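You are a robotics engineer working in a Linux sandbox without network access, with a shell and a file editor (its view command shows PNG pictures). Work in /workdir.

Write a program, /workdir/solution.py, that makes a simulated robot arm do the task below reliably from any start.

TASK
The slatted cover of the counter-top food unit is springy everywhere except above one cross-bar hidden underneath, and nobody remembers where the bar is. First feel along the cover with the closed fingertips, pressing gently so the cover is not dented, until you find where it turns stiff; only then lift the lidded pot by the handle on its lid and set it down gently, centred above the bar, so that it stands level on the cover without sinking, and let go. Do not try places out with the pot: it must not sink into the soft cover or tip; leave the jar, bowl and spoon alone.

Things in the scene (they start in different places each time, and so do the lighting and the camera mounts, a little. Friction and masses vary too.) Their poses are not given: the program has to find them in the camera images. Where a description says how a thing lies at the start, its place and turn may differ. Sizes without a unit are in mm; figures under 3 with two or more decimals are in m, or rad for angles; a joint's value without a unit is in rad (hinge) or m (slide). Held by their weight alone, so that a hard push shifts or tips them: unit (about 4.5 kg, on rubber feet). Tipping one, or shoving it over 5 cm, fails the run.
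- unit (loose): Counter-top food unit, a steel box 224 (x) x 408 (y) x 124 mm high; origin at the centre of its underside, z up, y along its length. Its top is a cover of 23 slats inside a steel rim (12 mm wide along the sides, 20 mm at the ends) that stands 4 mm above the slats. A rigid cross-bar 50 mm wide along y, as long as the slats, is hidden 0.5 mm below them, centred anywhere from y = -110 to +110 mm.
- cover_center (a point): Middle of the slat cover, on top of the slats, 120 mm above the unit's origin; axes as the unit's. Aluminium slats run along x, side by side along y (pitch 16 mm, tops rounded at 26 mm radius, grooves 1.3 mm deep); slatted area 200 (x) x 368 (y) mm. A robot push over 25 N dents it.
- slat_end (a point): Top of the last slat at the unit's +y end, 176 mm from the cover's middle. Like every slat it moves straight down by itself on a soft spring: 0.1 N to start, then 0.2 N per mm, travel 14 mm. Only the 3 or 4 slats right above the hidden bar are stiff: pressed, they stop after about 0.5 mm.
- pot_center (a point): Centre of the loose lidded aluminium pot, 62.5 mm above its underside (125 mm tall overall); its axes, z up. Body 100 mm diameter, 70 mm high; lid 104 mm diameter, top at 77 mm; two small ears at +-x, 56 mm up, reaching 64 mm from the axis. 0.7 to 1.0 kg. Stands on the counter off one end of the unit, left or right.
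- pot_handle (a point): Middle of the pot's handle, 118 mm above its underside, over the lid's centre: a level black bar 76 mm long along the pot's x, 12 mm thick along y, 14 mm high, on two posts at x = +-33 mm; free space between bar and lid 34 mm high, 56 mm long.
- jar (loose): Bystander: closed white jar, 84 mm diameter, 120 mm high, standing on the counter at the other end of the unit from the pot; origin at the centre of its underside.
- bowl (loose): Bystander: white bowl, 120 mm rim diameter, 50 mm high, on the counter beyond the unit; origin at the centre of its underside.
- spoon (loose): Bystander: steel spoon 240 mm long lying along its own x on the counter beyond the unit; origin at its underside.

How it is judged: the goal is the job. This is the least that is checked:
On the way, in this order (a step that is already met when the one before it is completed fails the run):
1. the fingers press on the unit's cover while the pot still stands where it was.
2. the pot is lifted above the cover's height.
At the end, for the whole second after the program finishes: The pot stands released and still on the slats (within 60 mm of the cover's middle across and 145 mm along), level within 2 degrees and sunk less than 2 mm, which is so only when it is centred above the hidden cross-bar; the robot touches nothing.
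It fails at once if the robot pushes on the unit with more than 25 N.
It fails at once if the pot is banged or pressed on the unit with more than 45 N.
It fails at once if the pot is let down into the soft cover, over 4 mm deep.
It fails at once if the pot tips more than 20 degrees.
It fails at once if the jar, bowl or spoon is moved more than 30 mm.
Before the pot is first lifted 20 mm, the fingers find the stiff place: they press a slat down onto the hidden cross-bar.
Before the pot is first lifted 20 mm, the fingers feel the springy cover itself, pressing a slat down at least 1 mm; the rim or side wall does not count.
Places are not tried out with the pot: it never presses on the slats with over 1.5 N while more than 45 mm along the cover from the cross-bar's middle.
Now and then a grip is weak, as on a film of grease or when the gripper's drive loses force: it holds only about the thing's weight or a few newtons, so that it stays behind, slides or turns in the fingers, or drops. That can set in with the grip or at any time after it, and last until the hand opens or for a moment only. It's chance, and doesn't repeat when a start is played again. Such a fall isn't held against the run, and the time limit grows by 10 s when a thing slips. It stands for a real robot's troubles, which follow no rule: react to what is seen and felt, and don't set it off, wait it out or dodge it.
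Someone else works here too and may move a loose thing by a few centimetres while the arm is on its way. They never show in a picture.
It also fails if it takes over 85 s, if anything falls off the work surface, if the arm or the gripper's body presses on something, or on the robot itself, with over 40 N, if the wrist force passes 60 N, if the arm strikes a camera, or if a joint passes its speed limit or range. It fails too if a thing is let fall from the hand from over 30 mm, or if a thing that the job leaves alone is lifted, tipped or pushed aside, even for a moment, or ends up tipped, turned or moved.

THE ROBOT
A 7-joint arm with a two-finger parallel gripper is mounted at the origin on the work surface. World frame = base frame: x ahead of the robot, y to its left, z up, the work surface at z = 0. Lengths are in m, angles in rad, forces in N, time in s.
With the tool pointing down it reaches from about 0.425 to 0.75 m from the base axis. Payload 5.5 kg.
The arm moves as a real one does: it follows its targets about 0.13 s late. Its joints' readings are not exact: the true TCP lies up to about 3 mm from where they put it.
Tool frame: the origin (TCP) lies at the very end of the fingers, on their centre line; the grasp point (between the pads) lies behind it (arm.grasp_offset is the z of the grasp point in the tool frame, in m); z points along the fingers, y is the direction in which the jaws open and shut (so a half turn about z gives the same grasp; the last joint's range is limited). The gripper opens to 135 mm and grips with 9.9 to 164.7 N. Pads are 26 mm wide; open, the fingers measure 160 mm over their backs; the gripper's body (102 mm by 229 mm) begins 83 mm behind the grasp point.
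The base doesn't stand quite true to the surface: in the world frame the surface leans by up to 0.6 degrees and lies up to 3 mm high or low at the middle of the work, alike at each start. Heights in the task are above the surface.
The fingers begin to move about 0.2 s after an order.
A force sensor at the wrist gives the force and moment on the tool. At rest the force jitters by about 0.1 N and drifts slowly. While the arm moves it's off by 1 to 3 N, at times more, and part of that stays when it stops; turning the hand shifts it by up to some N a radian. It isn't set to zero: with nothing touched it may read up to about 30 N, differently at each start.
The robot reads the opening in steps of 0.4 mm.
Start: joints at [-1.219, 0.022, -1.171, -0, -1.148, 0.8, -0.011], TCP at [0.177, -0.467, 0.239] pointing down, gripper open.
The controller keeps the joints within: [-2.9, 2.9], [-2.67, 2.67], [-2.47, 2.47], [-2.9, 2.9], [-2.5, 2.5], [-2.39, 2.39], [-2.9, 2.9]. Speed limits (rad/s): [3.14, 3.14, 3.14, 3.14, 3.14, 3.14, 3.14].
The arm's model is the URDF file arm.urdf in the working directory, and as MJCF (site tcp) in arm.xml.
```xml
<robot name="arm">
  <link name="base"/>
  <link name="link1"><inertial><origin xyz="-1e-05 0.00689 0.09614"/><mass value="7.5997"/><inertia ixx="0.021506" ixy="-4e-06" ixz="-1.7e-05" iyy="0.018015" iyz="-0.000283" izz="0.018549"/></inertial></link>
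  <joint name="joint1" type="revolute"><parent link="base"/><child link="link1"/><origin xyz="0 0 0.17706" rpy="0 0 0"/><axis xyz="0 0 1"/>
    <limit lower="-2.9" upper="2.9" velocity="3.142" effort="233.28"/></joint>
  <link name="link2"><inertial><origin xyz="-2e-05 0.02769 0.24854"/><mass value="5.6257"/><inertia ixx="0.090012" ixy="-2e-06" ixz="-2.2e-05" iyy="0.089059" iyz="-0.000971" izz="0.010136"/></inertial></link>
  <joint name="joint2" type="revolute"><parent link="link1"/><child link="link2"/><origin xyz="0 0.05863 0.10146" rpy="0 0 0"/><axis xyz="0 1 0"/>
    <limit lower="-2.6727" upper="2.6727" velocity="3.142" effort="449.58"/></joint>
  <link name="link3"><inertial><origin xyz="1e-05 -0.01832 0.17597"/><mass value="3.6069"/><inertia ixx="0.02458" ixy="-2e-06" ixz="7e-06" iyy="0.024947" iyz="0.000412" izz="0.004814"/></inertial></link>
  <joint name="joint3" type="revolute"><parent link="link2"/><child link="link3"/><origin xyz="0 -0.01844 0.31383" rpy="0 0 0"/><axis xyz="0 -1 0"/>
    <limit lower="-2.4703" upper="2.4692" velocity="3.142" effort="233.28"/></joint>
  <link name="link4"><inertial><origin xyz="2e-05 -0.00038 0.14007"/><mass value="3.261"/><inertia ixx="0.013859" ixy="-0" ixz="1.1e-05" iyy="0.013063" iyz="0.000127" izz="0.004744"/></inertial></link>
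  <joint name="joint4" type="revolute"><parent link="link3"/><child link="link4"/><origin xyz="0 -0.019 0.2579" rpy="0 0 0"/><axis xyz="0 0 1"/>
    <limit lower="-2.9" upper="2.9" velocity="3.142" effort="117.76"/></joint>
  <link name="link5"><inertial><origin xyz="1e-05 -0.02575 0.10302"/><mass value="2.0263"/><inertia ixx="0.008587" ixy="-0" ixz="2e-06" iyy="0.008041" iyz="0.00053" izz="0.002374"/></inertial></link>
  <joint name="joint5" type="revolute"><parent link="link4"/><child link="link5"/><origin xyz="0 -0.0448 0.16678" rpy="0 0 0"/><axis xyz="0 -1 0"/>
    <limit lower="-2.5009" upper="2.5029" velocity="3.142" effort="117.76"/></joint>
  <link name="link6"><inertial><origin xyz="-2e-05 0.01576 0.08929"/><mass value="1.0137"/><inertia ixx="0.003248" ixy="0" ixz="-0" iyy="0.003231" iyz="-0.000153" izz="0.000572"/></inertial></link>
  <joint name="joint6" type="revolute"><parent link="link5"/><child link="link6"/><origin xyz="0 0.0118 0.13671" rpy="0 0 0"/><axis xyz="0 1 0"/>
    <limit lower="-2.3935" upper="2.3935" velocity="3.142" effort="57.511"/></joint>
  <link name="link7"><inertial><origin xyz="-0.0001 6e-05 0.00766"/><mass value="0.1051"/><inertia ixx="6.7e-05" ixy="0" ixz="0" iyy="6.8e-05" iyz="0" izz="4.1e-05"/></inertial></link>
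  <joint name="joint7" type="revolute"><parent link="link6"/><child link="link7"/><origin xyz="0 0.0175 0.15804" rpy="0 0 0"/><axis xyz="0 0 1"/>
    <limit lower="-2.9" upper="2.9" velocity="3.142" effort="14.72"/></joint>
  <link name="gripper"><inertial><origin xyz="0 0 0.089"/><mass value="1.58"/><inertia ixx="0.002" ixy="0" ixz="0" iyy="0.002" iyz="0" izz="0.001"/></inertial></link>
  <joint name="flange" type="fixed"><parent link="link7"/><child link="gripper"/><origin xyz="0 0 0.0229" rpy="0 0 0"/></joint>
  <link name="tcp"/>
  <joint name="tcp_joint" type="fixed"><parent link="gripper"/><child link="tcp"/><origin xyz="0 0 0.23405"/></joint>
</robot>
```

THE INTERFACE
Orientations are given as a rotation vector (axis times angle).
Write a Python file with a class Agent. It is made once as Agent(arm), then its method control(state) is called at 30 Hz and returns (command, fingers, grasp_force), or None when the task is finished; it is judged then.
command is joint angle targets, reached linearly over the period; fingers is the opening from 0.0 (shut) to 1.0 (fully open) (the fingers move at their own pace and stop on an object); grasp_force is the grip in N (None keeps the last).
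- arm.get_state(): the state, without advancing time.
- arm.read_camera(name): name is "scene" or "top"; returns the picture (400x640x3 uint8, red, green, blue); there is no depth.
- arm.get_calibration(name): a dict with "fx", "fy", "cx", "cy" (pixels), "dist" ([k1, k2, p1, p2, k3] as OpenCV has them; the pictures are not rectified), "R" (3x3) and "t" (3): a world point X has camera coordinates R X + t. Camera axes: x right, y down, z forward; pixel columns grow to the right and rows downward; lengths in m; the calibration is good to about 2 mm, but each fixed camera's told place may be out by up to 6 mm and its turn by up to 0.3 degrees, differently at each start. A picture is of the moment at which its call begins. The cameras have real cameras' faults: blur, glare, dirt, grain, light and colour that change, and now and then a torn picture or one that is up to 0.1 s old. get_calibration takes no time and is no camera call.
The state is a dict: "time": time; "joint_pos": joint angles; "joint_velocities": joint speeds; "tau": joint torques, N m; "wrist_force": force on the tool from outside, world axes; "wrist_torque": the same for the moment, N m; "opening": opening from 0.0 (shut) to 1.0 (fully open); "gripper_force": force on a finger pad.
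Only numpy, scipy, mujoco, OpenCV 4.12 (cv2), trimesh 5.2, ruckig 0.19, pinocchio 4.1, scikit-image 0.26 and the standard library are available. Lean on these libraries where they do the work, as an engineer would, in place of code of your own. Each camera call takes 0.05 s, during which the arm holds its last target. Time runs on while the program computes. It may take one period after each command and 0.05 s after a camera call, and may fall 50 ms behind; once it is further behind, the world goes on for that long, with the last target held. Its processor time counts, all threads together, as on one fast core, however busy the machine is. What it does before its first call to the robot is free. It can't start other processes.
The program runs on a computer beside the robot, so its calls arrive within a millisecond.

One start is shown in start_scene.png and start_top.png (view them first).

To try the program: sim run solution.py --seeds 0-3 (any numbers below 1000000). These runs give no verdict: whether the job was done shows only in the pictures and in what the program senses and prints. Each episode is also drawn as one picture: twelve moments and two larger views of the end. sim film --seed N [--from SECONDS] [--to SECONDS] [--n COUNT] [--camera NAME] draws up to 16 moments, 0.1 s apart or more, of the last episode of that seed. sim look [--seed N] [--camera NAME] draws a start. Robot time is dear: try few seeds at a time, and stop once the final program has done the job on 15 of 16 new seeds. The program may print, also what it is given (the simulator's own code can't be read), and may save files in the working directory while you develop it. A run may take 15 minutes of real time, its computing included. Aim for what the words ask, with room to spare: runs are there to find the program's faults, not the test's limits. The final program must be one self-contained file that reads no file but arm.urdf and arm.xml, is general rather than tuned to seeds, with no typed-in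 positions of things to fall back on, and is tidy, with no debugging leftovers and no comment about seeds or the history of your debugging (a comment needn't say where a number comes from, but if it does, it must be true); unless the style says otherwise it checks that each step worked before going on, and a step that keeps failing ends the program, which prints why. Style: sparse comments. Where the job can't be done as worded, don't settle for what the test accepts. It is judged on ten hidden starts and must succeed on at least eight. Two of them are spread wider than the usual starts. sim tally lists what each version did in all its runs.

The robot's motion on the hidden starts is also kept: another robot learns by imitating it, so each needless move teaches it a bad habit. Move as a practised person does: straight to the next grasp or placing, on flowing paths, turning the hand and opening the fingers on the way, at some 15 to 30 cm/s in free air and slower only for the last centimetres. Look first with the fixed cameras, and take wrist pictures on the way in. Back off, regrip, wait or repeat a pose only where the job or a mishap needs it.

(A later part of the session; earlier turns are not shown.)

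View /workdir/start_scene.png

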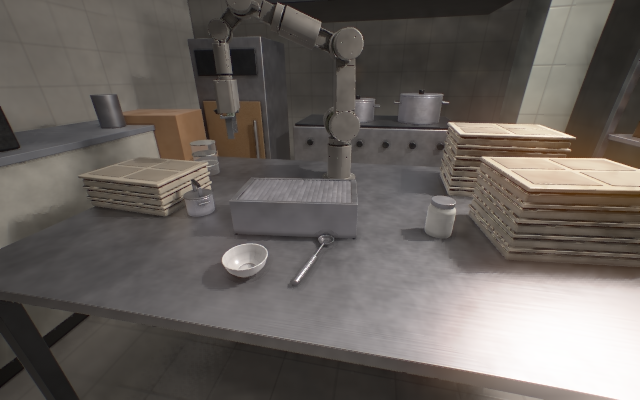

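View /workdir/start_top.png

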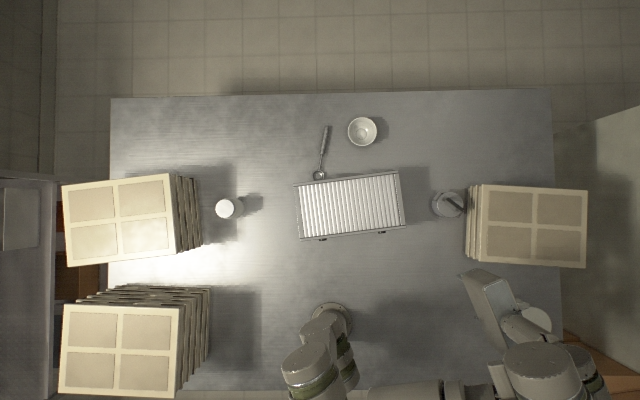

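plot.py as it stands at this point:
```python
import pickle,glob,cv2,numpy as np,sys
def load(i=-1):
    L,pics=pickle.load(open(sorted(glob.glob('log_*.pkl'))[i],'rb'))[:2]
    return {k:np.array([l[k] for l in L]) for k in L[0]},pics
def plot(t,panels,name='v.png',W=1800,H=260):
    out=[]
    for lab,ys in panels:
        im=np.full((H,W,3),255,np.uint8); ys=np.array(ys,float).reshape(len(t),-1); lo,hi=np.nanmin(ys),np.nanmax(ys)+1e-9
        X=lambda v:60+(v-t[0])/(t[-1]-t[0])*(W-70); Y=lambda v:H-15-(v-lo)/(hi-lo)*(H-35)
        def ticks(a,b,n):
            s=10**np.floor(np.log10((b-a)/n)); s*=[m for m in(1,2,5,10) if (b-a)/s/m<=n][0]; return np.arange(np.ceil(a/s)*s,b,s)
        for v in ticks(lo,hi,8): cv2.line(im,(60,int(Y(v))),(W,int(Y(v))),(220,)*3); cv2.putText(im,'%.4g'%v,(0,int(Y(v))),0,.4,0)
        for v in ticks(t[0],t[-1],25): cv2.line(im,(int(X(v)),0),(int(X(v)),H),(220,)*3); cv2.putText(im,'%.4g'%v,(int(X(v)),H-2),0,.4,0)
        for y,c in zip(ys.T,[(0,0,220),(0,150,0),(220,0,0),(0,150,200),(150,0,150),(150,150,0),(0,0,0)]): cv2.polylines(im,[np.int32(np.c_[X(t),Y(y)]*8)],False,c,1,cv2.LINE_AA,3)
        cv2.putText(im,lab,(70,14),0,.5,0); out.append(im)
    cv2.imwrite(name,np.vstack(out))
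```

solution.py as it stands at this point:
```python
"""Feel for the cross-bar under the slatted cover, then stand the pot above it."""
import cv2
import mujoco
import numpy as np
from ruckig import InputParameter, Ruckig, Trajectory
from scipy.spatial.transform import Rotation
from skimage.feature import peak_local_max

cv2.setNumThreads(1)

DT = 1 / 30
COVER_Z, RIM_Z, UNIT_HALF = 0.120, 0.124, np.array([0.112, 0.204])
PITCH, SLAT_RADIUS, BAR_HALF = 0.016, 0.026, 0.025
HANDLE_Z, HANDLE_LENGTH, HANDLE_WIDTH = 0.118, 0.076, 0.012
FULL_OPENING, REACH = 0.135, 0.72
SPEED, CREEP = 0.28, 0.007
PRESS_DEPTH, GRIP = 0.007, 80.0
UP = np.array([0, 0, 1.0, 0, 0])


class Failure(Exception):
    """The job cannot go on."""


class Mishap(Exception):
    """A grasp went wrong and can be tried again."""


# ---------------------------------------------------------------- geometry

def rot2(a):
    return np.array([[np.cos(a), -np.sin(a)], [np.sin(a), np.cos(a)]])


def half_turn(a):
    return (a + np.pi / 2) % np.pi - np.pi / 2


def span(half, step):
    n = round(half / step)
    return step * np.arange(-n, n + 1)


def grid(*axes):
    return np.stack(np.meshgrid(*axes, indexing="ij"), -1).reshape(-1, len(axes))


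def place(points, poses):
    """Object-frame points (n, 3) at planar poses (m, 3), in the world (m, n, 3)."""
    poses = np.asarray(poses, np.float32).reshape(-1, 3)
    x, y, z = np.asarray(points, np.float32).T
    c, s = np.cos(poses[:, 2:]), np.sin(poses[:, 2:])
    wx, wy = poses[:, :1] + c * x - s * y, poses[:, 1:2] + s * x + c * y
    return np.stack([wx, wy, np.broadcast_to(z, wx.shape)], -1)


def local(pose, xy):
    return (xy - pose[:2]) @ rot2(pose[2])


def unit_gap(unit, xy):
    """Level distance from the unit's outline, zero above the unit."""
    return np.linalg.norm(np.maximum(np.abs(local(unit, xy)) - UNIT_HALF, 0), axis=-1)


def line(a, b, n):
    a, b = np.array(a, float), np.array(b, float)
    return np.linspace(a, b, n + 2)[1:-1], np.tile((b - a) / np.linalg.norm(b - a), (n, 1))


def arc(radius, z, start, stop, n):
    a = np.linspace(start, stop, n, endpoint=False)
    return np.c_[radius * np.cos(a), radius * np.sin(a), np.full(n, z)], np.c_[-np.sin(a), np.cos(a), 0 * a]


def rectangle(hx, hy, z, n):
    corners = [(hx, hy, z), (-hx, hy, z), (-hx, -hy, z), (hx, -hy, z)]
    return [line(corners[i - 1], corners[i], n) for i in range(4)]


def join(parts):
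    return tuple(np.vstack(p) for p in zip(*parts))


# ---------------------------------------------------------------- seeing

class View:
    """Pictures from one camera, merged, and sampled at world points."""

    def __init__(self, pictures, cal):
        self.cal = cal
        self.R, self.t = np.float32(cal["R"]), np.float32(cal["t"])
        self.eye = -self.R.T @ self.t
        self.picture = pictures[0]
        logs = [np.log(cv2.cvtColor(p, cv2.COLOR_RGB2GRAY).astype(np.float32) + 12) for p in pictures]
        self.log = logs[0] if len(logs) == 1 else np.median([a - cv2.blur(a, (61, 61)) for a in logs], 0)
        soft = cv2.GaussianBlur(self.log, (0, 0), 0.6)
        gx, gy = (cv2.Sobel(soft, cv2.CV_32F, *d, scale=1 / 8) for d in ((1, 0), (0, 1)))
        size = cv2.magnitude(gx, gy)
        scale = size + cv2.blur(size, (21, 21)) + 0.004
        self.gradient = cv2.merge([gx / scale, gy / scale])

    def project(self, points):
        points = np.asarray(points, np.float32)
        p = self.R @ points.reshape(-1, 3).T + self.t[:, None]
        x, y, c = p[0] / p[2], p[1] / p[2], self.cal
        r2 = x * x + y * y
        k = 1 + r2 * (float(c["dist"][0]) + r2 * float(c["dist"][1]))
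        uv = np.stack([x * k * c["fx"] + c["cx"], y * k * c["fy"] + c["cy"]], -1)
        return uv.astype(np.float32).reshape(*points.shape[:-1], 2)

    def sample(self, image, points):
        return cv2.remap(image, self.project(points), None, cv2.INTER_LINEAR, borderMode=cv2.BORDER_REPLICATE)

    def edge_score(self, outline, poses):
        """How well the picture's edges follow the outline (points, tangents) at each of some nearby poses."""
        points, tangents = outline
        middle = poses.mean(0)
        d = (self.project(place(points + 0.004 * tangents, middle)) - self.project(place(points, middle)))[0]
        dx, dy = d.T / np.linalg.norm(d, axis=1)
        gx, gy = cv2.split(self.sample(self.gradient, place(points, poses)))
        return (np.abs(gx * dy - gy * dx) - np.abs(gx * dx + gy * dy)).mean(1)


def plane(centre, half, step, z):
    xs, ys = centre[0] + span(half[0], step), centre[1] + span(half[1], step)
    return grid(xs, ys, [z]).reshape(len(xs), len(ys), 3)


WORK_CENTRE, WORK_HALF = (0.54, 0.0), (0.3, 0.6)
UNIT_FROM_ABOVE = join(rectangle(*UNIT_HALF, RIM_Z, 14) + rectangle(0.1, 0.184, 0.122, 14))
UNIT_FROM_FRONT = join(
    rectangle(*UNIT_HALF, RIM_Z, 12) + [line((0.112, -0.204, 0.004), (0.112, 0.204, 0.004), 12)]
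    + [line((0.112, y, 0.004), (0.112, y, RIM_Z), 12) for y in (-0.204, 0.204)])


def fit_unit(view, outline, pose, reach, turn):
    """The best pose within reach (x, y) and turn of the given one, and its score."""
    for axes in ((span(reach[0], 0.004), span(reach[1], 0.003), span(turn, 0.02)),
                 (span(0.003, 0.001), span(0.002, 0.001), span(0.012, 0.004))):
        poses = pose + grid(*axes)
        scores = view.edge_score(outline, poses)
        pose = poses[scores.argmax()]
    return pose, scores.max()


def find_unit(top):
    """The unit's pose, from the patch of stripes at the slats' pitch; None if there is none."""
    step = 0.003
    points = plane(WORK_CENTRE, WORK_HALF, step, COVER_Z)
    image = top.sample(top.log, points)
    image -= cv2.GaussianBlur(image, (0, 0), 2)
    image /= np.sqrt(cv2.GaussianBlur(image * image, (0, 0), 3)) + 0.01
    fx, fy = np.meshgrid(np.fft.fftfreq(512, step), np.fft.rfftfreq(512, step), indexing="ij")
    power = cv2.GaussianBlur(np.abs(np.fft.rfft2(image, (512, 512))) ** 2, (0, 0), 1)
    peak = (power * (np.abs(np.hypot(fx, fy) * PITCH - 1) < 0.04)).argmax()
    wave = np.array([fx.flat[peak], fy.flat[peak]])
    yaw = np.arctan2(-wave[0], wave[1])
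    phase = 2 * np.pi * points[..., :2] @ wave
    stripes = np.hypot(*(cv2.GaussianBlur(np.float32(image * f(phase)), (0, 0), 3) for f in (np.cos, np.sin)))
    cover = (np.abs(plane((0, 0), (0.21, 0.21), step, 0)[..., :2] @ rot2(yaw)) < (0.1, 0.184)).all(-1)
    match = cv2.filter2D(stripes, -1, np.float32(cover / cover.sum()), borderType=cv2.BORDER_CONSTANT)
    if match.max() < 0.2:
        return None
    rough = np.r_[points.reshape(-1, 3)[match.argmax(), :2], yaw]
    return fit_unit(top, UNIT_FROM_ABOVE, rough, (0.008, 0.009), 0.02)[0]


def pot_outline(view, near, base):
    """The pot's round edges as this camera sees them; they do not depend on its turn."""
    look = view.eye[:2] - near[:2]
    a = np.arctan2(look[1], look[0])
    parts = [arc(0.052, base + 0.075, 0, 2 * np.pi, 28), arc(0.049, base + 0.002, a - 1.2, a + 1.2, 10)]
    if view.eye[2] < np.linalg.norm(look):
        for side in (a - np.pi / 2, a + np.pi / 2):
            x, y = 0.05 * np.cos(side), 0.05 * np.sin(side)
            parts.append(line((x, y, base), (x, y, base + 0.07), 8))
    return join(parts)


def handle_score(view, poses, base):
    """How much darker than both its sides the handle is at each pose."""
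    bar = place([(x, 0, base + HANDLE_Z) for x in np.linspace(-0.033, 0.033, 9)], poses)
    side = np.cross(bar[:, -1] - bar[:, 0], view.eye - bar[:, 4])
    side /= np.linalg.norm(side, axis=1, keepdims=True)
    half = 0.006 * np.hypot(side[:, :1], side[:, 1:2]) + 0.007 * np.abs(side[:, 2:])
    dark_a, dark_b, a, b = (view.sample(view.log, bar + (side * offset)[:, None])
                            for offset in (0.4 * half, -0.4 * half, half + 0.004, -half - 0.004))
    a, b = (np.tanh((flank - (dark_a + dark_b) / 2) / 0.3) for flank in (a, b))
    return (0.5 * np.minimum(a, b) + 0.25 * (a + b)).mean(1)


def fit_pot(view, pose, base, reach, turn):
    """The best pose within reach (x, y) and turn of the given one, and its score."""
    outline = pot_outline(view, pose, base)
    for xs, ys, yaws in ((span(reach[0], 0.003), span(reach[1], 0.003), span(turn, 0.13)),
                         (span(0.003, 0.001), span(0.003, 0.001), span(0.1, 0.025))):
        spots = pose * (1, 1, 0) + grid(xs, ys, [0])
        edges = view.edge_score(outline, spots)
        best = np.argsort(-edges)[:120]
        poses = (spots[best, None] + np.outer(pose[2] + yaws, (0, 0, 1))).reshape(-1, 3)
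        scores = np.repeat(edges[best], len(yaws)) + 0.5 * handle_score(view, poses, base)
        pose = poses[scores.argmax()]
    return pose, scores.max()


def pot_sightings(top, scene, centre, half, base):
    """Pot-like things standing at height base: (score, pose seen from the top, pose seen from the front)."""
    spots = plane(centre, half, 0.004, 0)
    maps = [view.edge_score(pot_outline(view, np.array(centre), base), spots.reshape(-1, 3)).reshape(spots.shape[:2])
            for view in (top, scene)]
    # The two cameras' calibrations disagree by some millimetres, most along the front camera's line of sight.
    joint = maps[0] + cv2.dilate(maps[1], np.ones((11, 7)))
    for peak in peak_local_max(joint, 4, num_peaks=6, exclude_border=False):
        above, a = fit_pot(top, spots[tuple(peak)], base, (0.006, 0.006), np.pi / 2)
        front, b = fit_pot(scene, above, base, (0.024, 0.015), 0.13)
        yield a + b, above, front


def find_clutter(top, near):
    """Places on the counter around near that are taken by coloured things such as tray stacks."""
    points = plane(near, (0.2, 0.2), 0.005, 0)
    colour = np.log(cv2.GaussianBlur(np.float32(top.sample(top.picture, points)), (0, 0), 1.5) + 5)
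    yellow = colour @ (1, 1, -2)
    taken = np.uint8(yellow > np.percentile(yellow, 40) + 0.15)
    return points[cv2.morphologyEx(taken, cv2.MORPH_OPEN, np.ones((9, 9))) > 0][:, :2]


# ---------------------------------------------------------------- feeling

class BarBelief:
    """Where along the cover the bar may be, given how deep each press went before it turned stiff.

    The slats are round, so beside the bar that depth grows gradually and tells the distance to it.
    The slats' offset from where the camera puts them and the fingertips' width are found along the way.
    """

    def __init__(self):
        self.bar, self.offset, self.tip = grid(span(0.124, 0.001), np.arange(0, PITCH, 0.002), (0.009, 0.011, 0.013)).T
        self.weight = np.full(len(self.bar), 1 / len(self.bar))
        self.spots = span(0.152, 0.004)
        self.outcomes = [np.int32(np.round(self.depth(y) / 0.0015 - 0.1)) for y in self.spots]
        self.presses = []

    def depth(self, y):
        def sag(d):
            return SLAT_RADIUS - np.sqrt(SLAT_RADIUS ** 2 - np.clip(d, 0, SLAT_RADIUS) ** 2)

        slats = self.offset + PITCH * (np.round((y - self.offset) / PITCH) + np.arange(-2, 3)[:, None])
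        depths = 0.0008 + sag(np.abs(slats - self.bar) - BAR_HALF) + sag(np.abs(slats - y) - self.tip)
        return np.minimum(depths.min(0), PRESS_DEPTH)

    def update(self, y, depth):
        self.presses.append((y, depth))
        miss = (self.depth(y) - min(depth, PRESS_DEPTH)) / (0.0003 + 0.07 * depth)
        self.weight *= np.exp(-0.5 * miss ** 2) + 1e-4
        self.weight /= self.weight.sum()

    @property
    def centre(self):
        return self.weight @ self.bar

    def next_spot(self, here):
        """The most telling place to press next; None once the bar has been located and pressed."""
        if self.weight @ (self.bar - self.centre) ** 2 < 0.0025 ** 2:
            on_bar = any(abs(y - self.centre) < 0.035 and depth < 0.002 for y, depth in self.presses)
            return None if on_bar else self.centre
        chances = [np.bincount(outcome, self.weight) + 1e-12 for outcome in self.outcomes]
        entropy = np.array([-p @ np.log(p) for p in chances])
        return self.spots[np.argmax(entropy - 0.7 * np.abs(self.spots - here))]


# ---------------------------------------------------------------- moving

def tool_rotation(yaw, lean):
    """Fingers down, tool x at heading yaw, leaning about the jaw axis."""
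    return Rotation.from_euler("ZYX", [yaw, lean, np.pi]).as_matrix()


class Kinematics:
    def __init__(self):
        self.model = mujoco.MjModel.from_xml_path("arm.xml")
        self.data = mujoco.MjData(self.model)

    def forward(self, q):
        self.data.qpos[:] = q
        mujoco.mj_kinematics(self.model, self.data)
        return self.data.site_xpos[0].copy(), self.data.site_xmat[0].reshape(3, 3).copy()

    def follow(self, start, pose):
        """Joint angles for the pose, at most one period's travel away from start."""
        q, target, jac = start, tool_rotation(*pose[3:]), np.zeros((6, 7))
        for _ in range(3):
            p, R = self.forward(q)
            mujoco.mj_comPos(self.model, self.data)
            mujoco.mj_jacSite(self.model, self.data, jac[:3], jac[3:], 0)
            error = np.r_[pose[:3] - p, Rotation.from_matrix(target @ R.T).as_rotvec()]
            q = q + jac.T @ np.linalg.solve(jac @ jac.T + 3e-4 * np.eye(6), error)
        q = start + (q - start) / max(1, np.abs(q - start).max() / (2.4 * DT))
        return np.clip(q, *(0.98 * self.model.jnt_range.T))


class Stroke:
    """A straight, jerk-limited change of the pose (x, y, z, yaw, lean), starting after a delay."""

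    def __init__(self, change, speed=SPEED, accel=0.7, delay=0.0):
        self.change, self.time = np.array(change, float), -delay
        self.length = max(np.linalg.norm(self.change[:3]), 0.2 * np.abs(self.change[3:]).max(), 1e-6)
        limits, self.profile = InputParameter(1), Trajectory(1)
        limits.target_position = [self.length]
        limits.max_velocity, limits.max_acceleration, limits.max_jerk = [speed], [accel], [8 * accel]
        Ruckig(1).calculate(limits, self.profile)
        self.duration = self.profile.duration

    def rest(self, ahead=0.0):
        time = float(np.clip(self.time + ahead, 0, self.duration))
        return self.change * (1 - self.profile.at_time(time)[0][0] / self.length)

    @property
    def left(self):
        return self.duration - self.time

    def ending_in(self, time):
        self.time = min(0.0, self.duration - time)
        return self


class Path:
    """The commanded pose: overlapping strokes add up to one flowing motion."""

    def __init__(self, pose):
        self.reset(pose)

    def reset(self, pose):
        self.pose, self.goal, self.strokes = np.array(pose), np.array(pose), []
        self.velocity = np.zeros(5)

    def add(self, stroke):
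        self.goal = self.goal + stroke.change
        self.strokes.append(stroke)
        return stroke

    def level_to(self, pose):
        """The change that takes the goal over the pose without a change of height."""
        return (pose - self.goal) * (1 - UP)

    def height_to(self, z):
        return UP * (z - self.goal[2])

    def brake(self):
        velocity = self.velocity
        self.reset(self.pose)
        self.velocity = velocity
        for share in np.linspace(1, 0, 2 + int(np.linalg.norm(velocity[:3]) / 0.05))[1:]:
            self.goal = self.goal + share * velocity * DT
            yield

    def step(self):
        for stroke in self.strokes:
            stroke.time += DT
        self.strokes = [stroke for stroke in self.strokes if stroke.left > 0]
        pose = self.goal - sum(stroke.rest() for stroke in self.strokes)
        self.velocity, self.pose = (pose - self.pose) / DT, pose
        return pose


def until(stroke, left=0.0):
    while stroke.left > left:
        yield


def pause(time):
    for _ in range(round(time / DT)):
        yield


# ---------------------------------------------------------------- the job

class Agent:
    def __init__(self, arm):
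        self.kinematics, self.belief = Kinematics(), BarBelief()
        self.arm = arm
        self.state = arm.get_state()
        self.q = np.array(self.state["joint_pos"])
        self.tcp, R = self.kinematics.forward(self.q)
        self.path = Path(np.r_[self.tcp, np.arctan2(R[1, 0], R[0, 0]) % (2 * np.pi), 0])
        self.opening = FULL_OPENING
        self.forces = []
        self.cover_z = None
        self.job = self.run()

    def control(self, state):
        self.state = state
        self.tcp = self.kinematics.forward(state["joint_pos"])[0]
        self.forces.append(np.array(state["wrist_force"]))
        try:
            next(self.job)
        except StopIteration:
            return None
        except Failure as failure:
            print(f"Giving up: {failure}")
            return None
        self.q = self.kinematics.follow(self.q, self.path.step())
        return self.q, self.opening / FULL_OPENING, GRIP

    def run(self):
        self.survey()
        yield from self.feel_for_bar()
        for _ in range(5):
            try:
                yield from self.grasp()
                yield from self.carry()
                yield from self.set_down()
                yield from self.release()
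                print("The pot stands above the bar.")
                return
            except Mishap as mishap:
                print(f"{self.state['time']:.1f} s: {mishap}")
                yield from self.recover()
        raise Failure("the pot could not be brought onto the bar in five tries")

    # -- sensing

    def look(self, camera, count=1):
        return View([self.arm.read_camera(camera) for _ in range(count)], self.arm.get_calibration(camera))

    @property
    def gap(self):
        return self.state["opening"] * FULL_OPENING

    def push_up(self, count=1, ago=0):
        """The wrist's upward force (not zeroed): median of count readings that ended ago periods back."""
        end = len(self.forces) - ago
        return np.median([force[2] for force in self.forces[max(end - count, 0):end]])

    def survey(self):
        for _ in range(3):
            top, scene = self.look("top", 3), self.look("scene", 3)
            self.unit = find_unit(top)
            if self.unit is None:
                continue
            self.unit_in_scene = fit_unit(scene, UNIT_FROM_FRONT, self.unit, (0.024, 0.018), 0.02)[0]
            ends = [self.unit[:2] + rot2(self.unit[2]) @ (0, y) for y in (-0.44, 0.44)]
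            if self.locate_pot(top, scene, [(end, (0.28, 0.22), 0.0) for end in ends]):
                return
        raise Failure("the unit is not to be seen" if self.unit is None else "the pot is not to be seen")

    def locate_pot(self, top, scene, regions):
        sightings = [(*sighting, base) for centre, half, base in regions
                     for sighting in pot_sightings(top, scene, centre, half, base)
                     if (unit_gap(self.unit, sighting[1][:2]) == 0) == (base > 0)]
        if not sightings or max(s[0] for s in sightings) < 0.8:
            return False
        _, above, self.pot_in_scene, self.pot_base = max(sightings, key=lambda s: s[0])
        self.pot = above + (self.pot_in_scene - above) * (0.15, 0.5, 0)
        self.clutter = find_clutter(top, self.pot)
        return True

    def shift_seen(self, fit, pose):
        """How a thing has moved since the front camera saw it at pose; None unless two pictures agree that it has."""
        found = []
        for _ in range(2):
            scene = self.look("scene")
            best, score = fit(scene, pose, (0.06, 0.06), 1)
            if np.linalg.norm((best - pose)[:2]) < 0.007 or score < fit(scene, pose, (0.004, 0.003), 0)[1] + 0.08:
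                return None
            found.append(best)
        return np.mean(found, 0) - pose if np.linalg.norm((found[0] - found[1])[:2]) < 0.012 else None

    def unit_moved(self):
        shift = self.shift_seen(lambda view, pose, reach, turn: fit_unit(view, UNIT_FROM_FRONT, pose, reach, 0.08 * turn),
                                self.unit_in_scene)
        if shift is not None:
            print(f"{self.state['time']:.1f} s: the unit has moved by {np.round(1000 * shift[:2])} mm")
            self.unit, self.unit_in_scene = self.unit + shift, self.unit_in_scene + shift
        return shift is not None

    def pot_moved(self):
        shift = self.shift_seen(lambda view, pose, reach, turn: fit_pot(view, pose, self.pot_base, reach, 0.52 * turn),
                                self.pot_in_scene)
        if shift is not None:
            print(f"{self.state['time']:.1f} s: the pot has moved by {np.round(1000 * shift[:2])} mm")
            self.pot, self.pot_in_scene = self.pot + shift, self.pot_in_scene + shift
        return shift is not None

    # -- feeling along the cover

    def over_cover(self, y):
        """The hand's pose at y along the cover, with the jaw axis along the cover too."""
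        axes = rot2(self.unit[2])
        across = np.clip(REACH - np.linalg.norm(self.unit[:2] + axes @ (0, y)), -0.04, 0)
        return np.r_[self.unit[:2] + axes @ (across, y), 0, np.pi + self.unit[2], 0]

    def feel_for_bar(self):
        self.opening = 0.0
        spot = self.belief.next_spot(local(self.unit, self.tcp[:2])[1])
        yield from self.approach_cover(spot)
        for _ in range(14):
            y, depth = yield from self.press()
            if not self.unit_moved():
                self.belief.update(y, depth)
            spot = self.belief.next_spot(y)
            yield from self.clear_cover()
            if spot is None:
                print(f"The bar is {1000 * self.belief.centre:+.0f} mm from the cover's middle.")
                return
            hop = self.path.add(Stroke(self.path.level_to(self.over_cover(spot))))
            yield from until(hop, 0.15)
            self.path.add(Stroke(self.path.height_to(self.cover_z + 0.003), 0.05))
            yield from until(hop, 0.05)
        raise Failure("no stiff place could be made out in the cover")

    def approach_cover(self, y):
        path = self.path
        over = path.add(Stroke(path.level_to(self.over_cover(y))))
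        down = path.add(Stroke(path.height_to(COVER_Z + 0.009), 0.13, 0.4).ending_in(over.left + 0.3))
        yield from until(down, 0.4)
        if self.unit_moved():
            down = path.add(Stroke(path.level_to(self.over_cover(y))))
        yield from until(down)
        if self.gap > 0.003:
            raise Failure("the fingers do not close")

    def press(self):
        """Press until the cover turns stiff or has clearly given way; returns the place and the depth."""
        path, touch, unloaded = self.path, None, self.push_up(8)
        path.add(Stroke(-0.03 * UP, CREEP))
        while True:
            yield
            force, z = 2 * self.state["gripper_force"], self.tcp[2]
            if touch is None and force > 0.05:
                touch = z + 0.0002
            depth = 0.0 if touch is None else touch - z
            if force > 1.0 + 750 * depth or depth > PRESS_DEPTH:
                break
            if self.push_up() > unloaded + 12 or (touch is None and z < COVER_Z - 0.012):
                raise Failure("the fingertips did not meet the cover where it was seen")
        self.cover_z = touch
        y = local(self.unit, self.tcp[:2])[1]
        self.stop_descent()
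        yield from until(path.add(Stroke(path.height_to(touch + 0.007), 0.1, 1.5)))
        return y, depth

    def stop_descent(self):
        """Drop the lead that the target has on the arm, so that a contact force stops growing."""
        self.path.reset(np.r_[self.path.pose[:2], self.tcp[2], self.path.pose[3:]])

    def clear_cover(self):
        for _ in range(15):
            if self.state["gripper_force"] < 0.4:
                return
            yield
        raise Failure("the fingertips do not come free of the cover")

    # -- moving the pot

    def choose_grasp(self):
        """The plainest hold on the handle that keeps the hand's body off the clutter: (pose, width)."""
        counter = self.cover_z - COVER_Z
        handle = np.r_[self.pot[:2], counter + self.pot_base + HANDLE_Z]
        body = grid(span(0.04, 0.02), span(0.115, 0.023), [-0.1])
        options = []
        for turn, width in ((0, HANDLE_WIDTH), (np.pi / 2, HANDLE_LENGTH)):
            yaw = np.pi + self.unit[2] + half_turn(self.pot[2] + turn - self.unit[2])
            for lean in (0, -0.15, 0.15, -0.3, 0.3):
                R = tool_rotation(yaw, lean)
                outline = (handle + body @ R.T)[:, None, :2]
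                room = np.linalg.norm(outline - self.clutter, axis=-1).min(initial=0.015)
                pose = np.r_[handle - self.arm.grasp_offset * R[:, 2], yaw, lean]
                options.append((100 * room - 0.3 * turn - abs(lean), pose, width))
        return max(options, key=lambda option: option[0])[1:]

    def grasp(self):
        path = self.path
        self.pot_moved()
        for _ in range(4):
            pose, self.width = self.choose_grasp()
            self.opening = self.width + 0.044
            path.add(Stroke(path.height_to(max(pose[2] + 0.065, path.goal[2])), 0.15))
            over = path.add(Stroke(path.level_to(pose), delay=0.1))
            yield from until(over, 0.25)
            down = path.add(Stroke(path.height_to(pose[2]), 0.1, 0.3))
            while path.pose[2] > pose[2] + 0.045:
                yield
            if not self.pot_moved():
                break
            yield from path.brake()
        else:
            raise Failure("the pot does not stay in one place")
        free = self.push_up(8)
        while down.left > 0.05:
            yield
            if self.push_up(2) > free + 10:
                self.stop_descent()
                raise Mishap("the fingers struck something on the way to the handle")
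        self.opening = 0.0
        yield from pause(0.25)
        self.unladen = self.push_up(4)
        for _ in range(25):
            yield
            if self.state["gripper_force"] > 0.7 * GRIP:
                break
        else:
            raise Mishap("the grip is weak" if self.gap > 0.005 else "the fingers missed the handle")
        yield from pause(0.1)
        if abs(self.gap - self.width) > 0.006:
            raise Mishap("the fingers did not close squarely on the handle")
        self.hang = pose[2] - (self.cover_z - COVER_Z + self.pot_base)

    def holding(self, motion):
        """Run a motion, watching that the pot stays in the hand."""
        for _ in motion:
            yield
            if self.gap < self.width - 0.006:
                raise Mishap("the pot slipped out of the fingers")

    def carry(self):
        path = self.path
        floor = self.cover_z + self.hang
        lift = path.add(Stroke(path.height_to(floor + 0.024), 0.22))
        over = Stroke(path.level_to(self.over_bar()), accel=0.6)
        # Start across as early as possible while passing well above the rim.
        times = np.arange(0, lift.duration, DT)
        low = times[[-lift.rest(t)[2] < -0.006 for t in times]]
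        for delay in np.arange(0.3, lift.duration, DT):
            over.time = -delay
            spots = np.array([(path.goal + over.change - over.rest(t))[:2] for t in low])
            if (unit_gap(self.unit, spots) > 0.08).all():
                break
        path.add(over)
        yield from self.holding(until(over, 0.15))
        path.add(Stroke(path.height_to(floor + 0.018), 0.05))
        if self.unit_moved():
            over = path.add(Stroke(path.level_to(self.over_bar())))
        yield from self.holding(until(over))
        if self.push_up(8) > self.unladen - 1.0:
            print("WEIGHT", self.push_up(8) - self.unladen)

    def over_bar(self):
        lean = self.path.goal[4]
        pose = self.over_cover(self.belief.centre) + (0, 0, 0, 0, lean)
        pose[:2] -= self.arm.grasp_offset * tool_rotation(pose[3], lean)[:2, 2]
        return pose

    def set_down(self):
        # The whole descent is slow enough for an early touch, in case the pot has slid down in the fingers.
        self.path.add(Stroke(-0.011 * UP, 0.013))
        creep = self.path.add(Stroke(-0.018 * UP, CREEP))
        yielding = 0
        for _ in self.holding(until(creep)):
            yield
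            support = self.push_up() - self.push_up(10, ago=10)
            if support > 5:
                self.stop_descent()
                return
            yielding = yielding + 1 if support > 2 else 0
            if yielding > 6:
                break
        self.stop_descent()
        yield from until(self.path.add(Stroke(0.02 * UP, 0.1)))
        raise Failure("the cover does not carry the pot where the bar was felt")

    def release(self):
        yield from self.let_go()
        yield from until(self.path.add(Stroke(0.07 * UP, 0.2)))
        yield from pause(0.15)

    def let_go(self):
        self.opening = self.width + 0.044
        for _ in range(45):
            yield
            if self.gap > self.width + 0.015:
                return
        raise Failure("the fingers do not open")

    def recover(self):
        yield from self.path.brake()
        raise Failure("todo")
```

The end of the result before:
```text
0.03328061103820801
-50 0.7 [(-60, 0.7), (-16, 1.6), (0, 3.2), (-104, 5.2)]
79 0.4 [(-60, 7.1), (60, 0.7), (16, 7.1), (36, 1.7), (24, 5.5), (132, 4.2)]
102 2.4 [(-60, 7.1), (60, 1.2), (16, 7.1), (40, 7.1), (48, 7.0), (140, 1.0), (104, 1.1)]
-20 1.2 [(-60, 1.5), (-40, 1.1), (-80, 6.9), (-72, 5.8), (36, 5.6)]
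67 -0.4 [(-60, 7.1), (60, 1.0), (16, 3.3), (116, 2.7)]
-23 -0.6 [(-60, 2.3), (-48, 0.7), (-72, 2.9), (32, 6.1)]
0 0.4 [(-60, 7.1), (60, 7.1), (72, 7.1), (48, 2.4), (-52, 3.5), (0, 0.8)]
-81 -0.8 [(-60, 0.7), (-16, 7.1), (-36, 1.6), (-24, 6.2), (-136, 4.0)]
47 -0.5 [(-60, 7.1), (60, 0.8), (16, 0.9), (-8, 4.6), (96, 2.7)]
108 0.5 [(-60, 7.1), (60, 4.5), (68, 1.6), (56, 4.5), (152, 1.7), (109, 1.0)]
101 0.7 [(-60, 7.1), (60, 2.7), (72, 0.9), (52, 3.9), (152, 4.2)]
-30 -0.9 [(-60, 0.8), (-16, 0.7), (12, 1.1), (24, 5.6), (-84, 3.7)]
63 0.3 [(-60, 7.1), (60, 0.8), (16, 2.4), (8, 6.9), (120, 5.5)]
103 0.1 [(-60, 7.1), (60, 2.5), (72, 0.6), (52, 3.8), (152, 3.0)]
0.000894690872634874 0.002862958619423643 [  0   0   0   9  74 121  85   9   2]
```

```bash
cd /workdir; python - <<'E'
s=open('solution.py').read()
s=s.replace("self.weight = np.full(len(self.bar), 1 / len(self.bar))","self.weight = 1 / (1 + np.exp((np.abs(self.bar) - BAR_RANGE) / 0.003))\n        self.weight /= self.weight.sum()")
s=s.replace("PITCH, SLAT_RADIUS, BAR_HALF = 0.016, 0.026, 0.025","PITCH, SLAT_RADIUS, BAR_HALF, BAR_RANGE = 0.016, 0.026, 0.025, 0.110")
open('solution.py','w').write(s)
E
mkdir -p logs; mv log_* logs/; cat > devtail.py <<'E'

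import pickle, time as _t
_A = Agent
class _Arm:
    def __init__(s, arm, rec): s.a=arm; s.rec=rec; s.grasp_offset=arm.grasp_offset; s.get_state=arm.get_state; s.get_calibration=arm.get_calibration
    def read_camera(s,n):
        p=s.a.read_camera(n); s.rec.append((s.a.get_state()['time'],n,p)); return p
class Agent(_A):
    def __init__(s, arm):
        s.log=[]; s.pics=[]; s.tag=''; s.cal={n:arm.get_calibration(n) for n in('top','scene')}; s.marks=[]
        super().__init__(_Arm(arm,s.pics))
        for n in('grasp','carry','set_down','release','recover','press'):
            def w(*a,f=getattr(s,n),n=n):
                s.tag=n; s.marks.append('%s %.1f'%(n[:3],s.state['time'])); return (yield from f(*a))
            setattr(s,n,w)
    def control(s, st):
        r=super().control(st)
        s.log.append(dict(st,cmd=s.path.pose.copy(),qc=s.q.copy(),p=s.tcp,tag=s.tag,op=s.opening))
        if r is None:
            s.arm.read_camera('scene'); s.arm.read_camera('top')
            f='logs/log_%d.pkl'%_t.time_ns()
            pickle.dump((s.log,s.pics,s.cal,{k:getattr(s,k,None) for k in('unit','unit_in_scene','pot','pot_in_scene','cover_z','hang','width')},s.belief.centre),open(f,'wb'))
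            print(f,'unit',s.unit.round(3),'pot',s.pot.round(3),'lean',s.path.goal[4].round(2),'w',getattr(s,'width',0),'cz %.4f'%(s.cover_z or 0))
            print([(round(y*1e3),round(float(d*1e3),1)) for y,d in s.belief.presses]); print(', '.join(m for m in s.marks if m[:3]!='pre'))
        return r
E
cat > dev.sh <<'E'
cat solution.py devtail.py > dev.py; sim run dev.py --seeds $1
E
sed -i "s#sorted(glob.glob('log_\*.pkl'))\[i\]#(glob.glob('logs/*%s.pkl'%i)[0] if isinstance(i,str) else sorted(glob.glob('logs/log_*.pkl'))[i])#" plot.py
sh dev.sh 0-3
```

```text
seed 0: ran (20.29 s, 0.26 s of it while the program computed)
  peaks (forces smoothed over 0.04 s; joint_speed as a share of its limit): {'wrist_N': 11.61, 'joint_speed': 0.53}
  printed:
    The bar is -64 mm from the cover's middle.
    The pot stands above the bar.
    logs/log_1799224832173125778.pkl unit [ 0.521 -0.006 -0.027] pot [ 0.488 -0.343  1.12 ] lean 0.0 w 0.012 cz 0.1209
    [(-44, 0.8), (-88, 0.8), (-116, 3.6), (-16, 2.7)]
    gra 11.0, car 14.3, set 16.4, rel 17.6
seed 1: ran (23.29 s, 0.34 s of it while the program computed)
  peaks (forces smoothed over 0.04 s; joint_speed as a share of its limit): {'wrist_N': 11.02, 'joint_speed': 0.32}
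  printed:
    The bar is +16 mm from the cover's middle.
    The pot stands above the bar.
    logs/log_1799224834775020905.pkl unit [0.433 0.061 0.016] pot [0.413 0.406 1.51 ] lean 0.0 w 0.012 cz 0.1213
    [(-44, 7.1), (20, 0.7), (-12, 0.9), (-28, 1.8), (72, 5.1)]
    gra 13.8, car 17.0, set 19.3, rel 20.6
seed 2: ran (21.98 s, 0.22 s of it while the program computed)
  peaks (forces smoothed over 0.04 s; joint_speed as a share of its limit): {'wrist_N': 11.86, 'joint_speed': 0.45}; upsets: ['pot was moved 19 mm at 13.2 s']
  printed:
    The bar is -47 mm from the cover's middle.
    13.8 s: the pot has moved by [ 16. -10.] mm
    The pot stands above the bar.
    logs/log_1799224833670028558.pkl unit [0.552 0.086 0.071] pot [ 0.591 -0.311  1.25 ] lean 0.0 w 0.012 cz 0.1205
    [(-44, 0.6), (-88, 2.6), (-96, 3.0), (4, 4.0)]
    gra 11.5, car 16.0, set 18.2, rel 19.3
seed 3: ran (19.47 s, 0.26 s of it while the program computed)
  peaks (forces smoothed over 0.04 s; joint_speed as a share of its limit): {'wrist_N': 10.15, 'joint_speed': 0.25}; upsets: ['pot was moved 25 mm at 14.0 s']
  printed:
    The bar is -14 mm from the cover's middle.
    15.2 s: the pot has moved by [-12.  23.] mm
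    17.9 s: the pot slipped out of the fingers
    Giving up: todo
    logs/log_1799224838210040713.pkl unit [0.562 0.076 0.013] pot [ 0.521 -0.394  0.595] lean 0.0 w 0.012 cz 0.1204
    [(-44, 0.6), (-88, 7.2), (-68, 3.7), (32, 1.7)]
    gra 12.4, car 17.4, rec 17.9
seed 0 drawn, picture: /workdir/pics/film_26_0.png
seed 1 drawn, picture: /workdir/pics/film_26_1.png
seed 2 drawn, picture: /workdir/pics/film_26_2.png
seed 3 drawn, picture: /workdir/pics/film_26_3.png
4 run
```

```bash
cd /workdir; cat > pl.py <<'E'
from plot import *
L,pics=load(sys.argv[1]); t=L['time']; m=(t>float(sys.argv[2]))&(t<float(sys.argv[3]))
v=np.linalg.norm(np.gradient(L['p'],t,axis=0),axis=1)
plot(t[m],[('z',np.c_[L['cmd'][m,2],L['p'][m,2]]*1e3),('speed',v[m]*1e3),('F',L['wrist_force'][m]-L['wrist_force'][m][0]),('T',L['wrist_torque'][m]-L['wrist_torque'][m][0]),('gf',L['gripper_force'][m]),('open',np.c_[L['op'][m]*1e3,L['opening'][m]*135])],name=sys.argv[4] if len(sys.argv)>4 else 'v.png',H=200,W=1600)
E
python pl.py 125778 9 25; python pl.py 040713 12 25 v2.png
```

View /workdir/v.png

View /workdir/v2.png

View /workdir/pics/film_26_0.png

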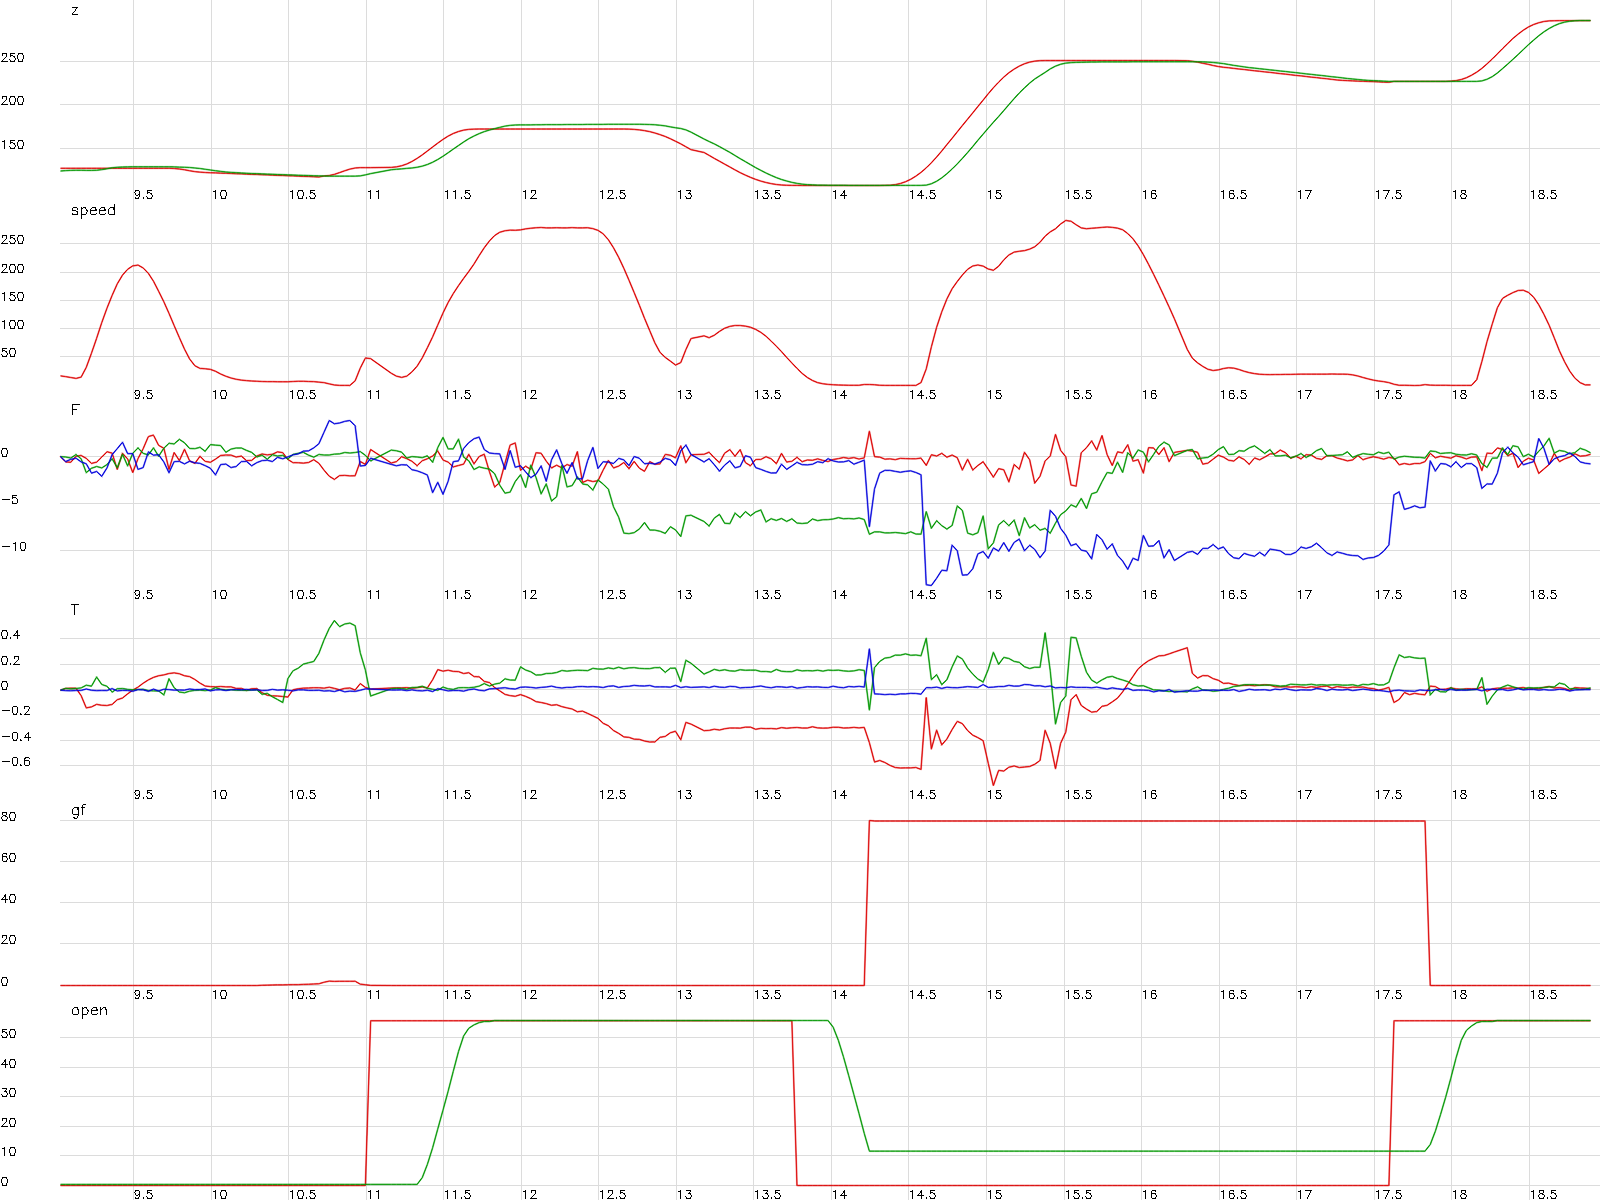

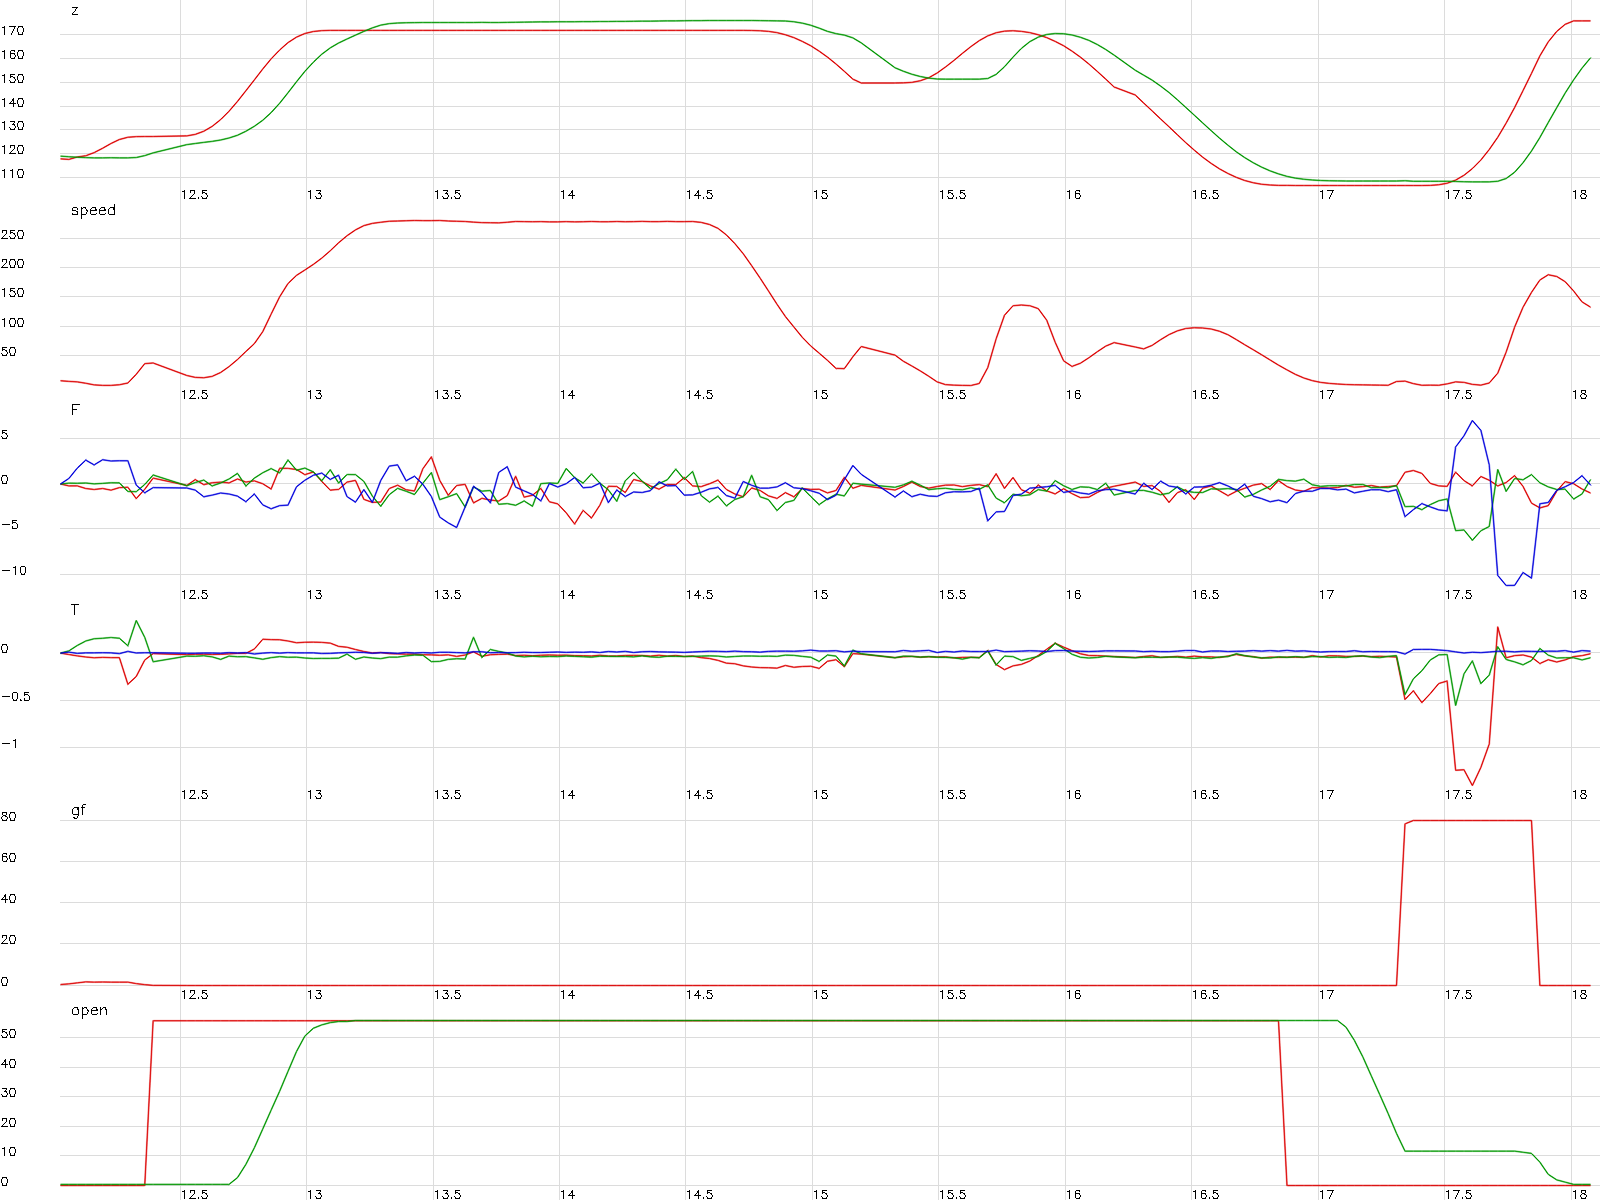

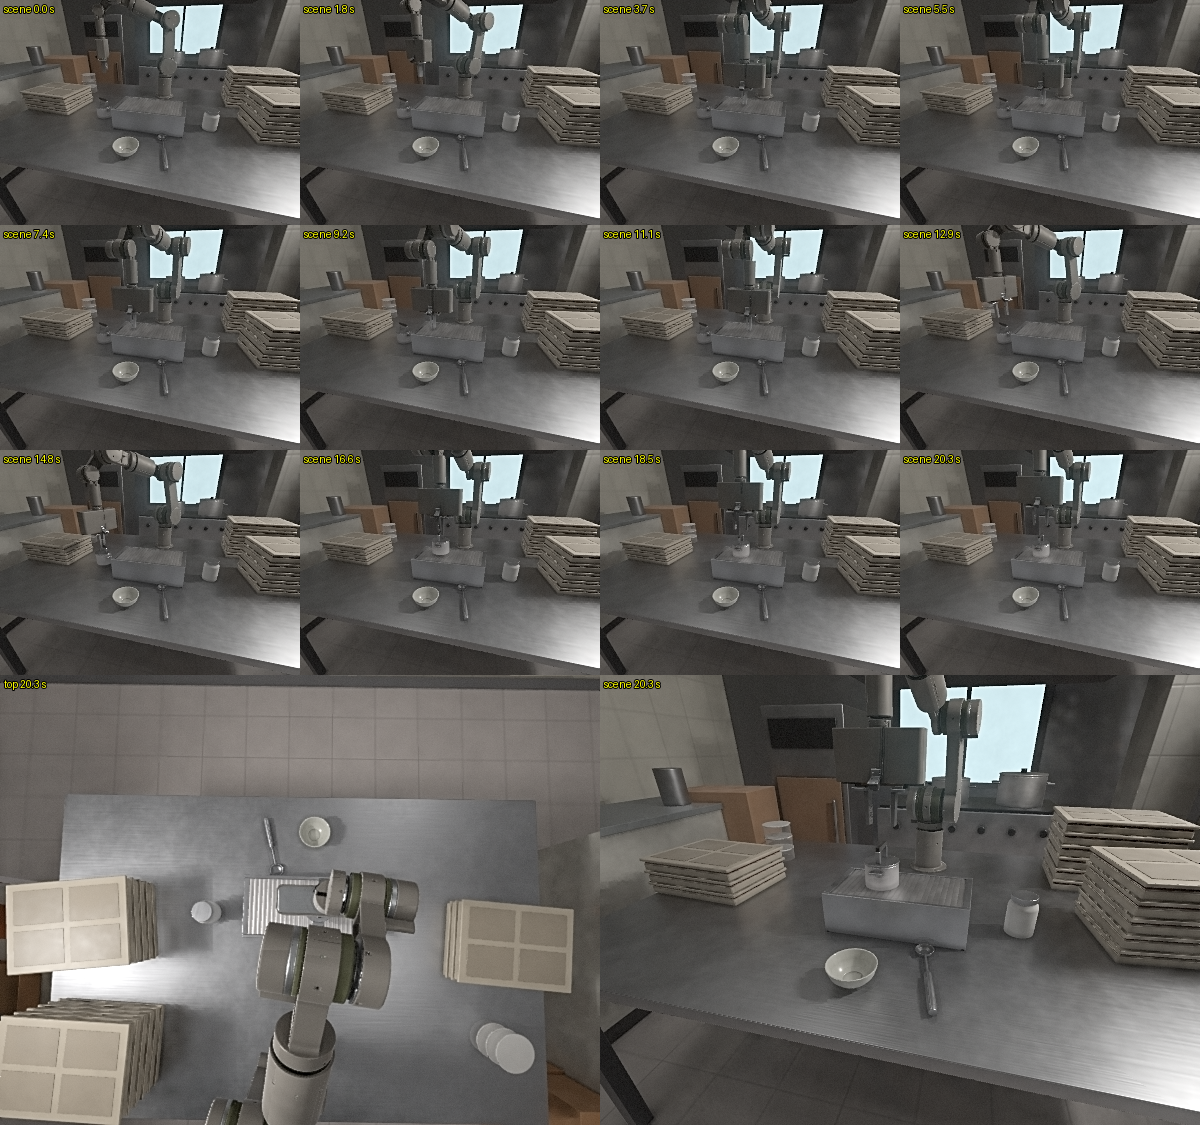

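```bash
cd /workdir; sim film --seed 3 --from 17.2 --to 18.7 --n 16; python - <<'E'
from plot import *
for f,t0,P in(('028558',13.2,(.575,-.301)),('040713',14.0,(.533,-.417))):
    L,_=load(f); i=np.searchsorted(L['time'],t0); print(L['p'][i],np.linalg.norm(L['p'][i]-[*P,.0625]))
E
```

```text
picture: /workdir/pics/part_0_3.png
[ 0.569979   -0.22656279  0.1746482 ] 0.13469717214683063
[ 0.54451161 -0.18225381  0.17553706] 0.26079813345178293
```

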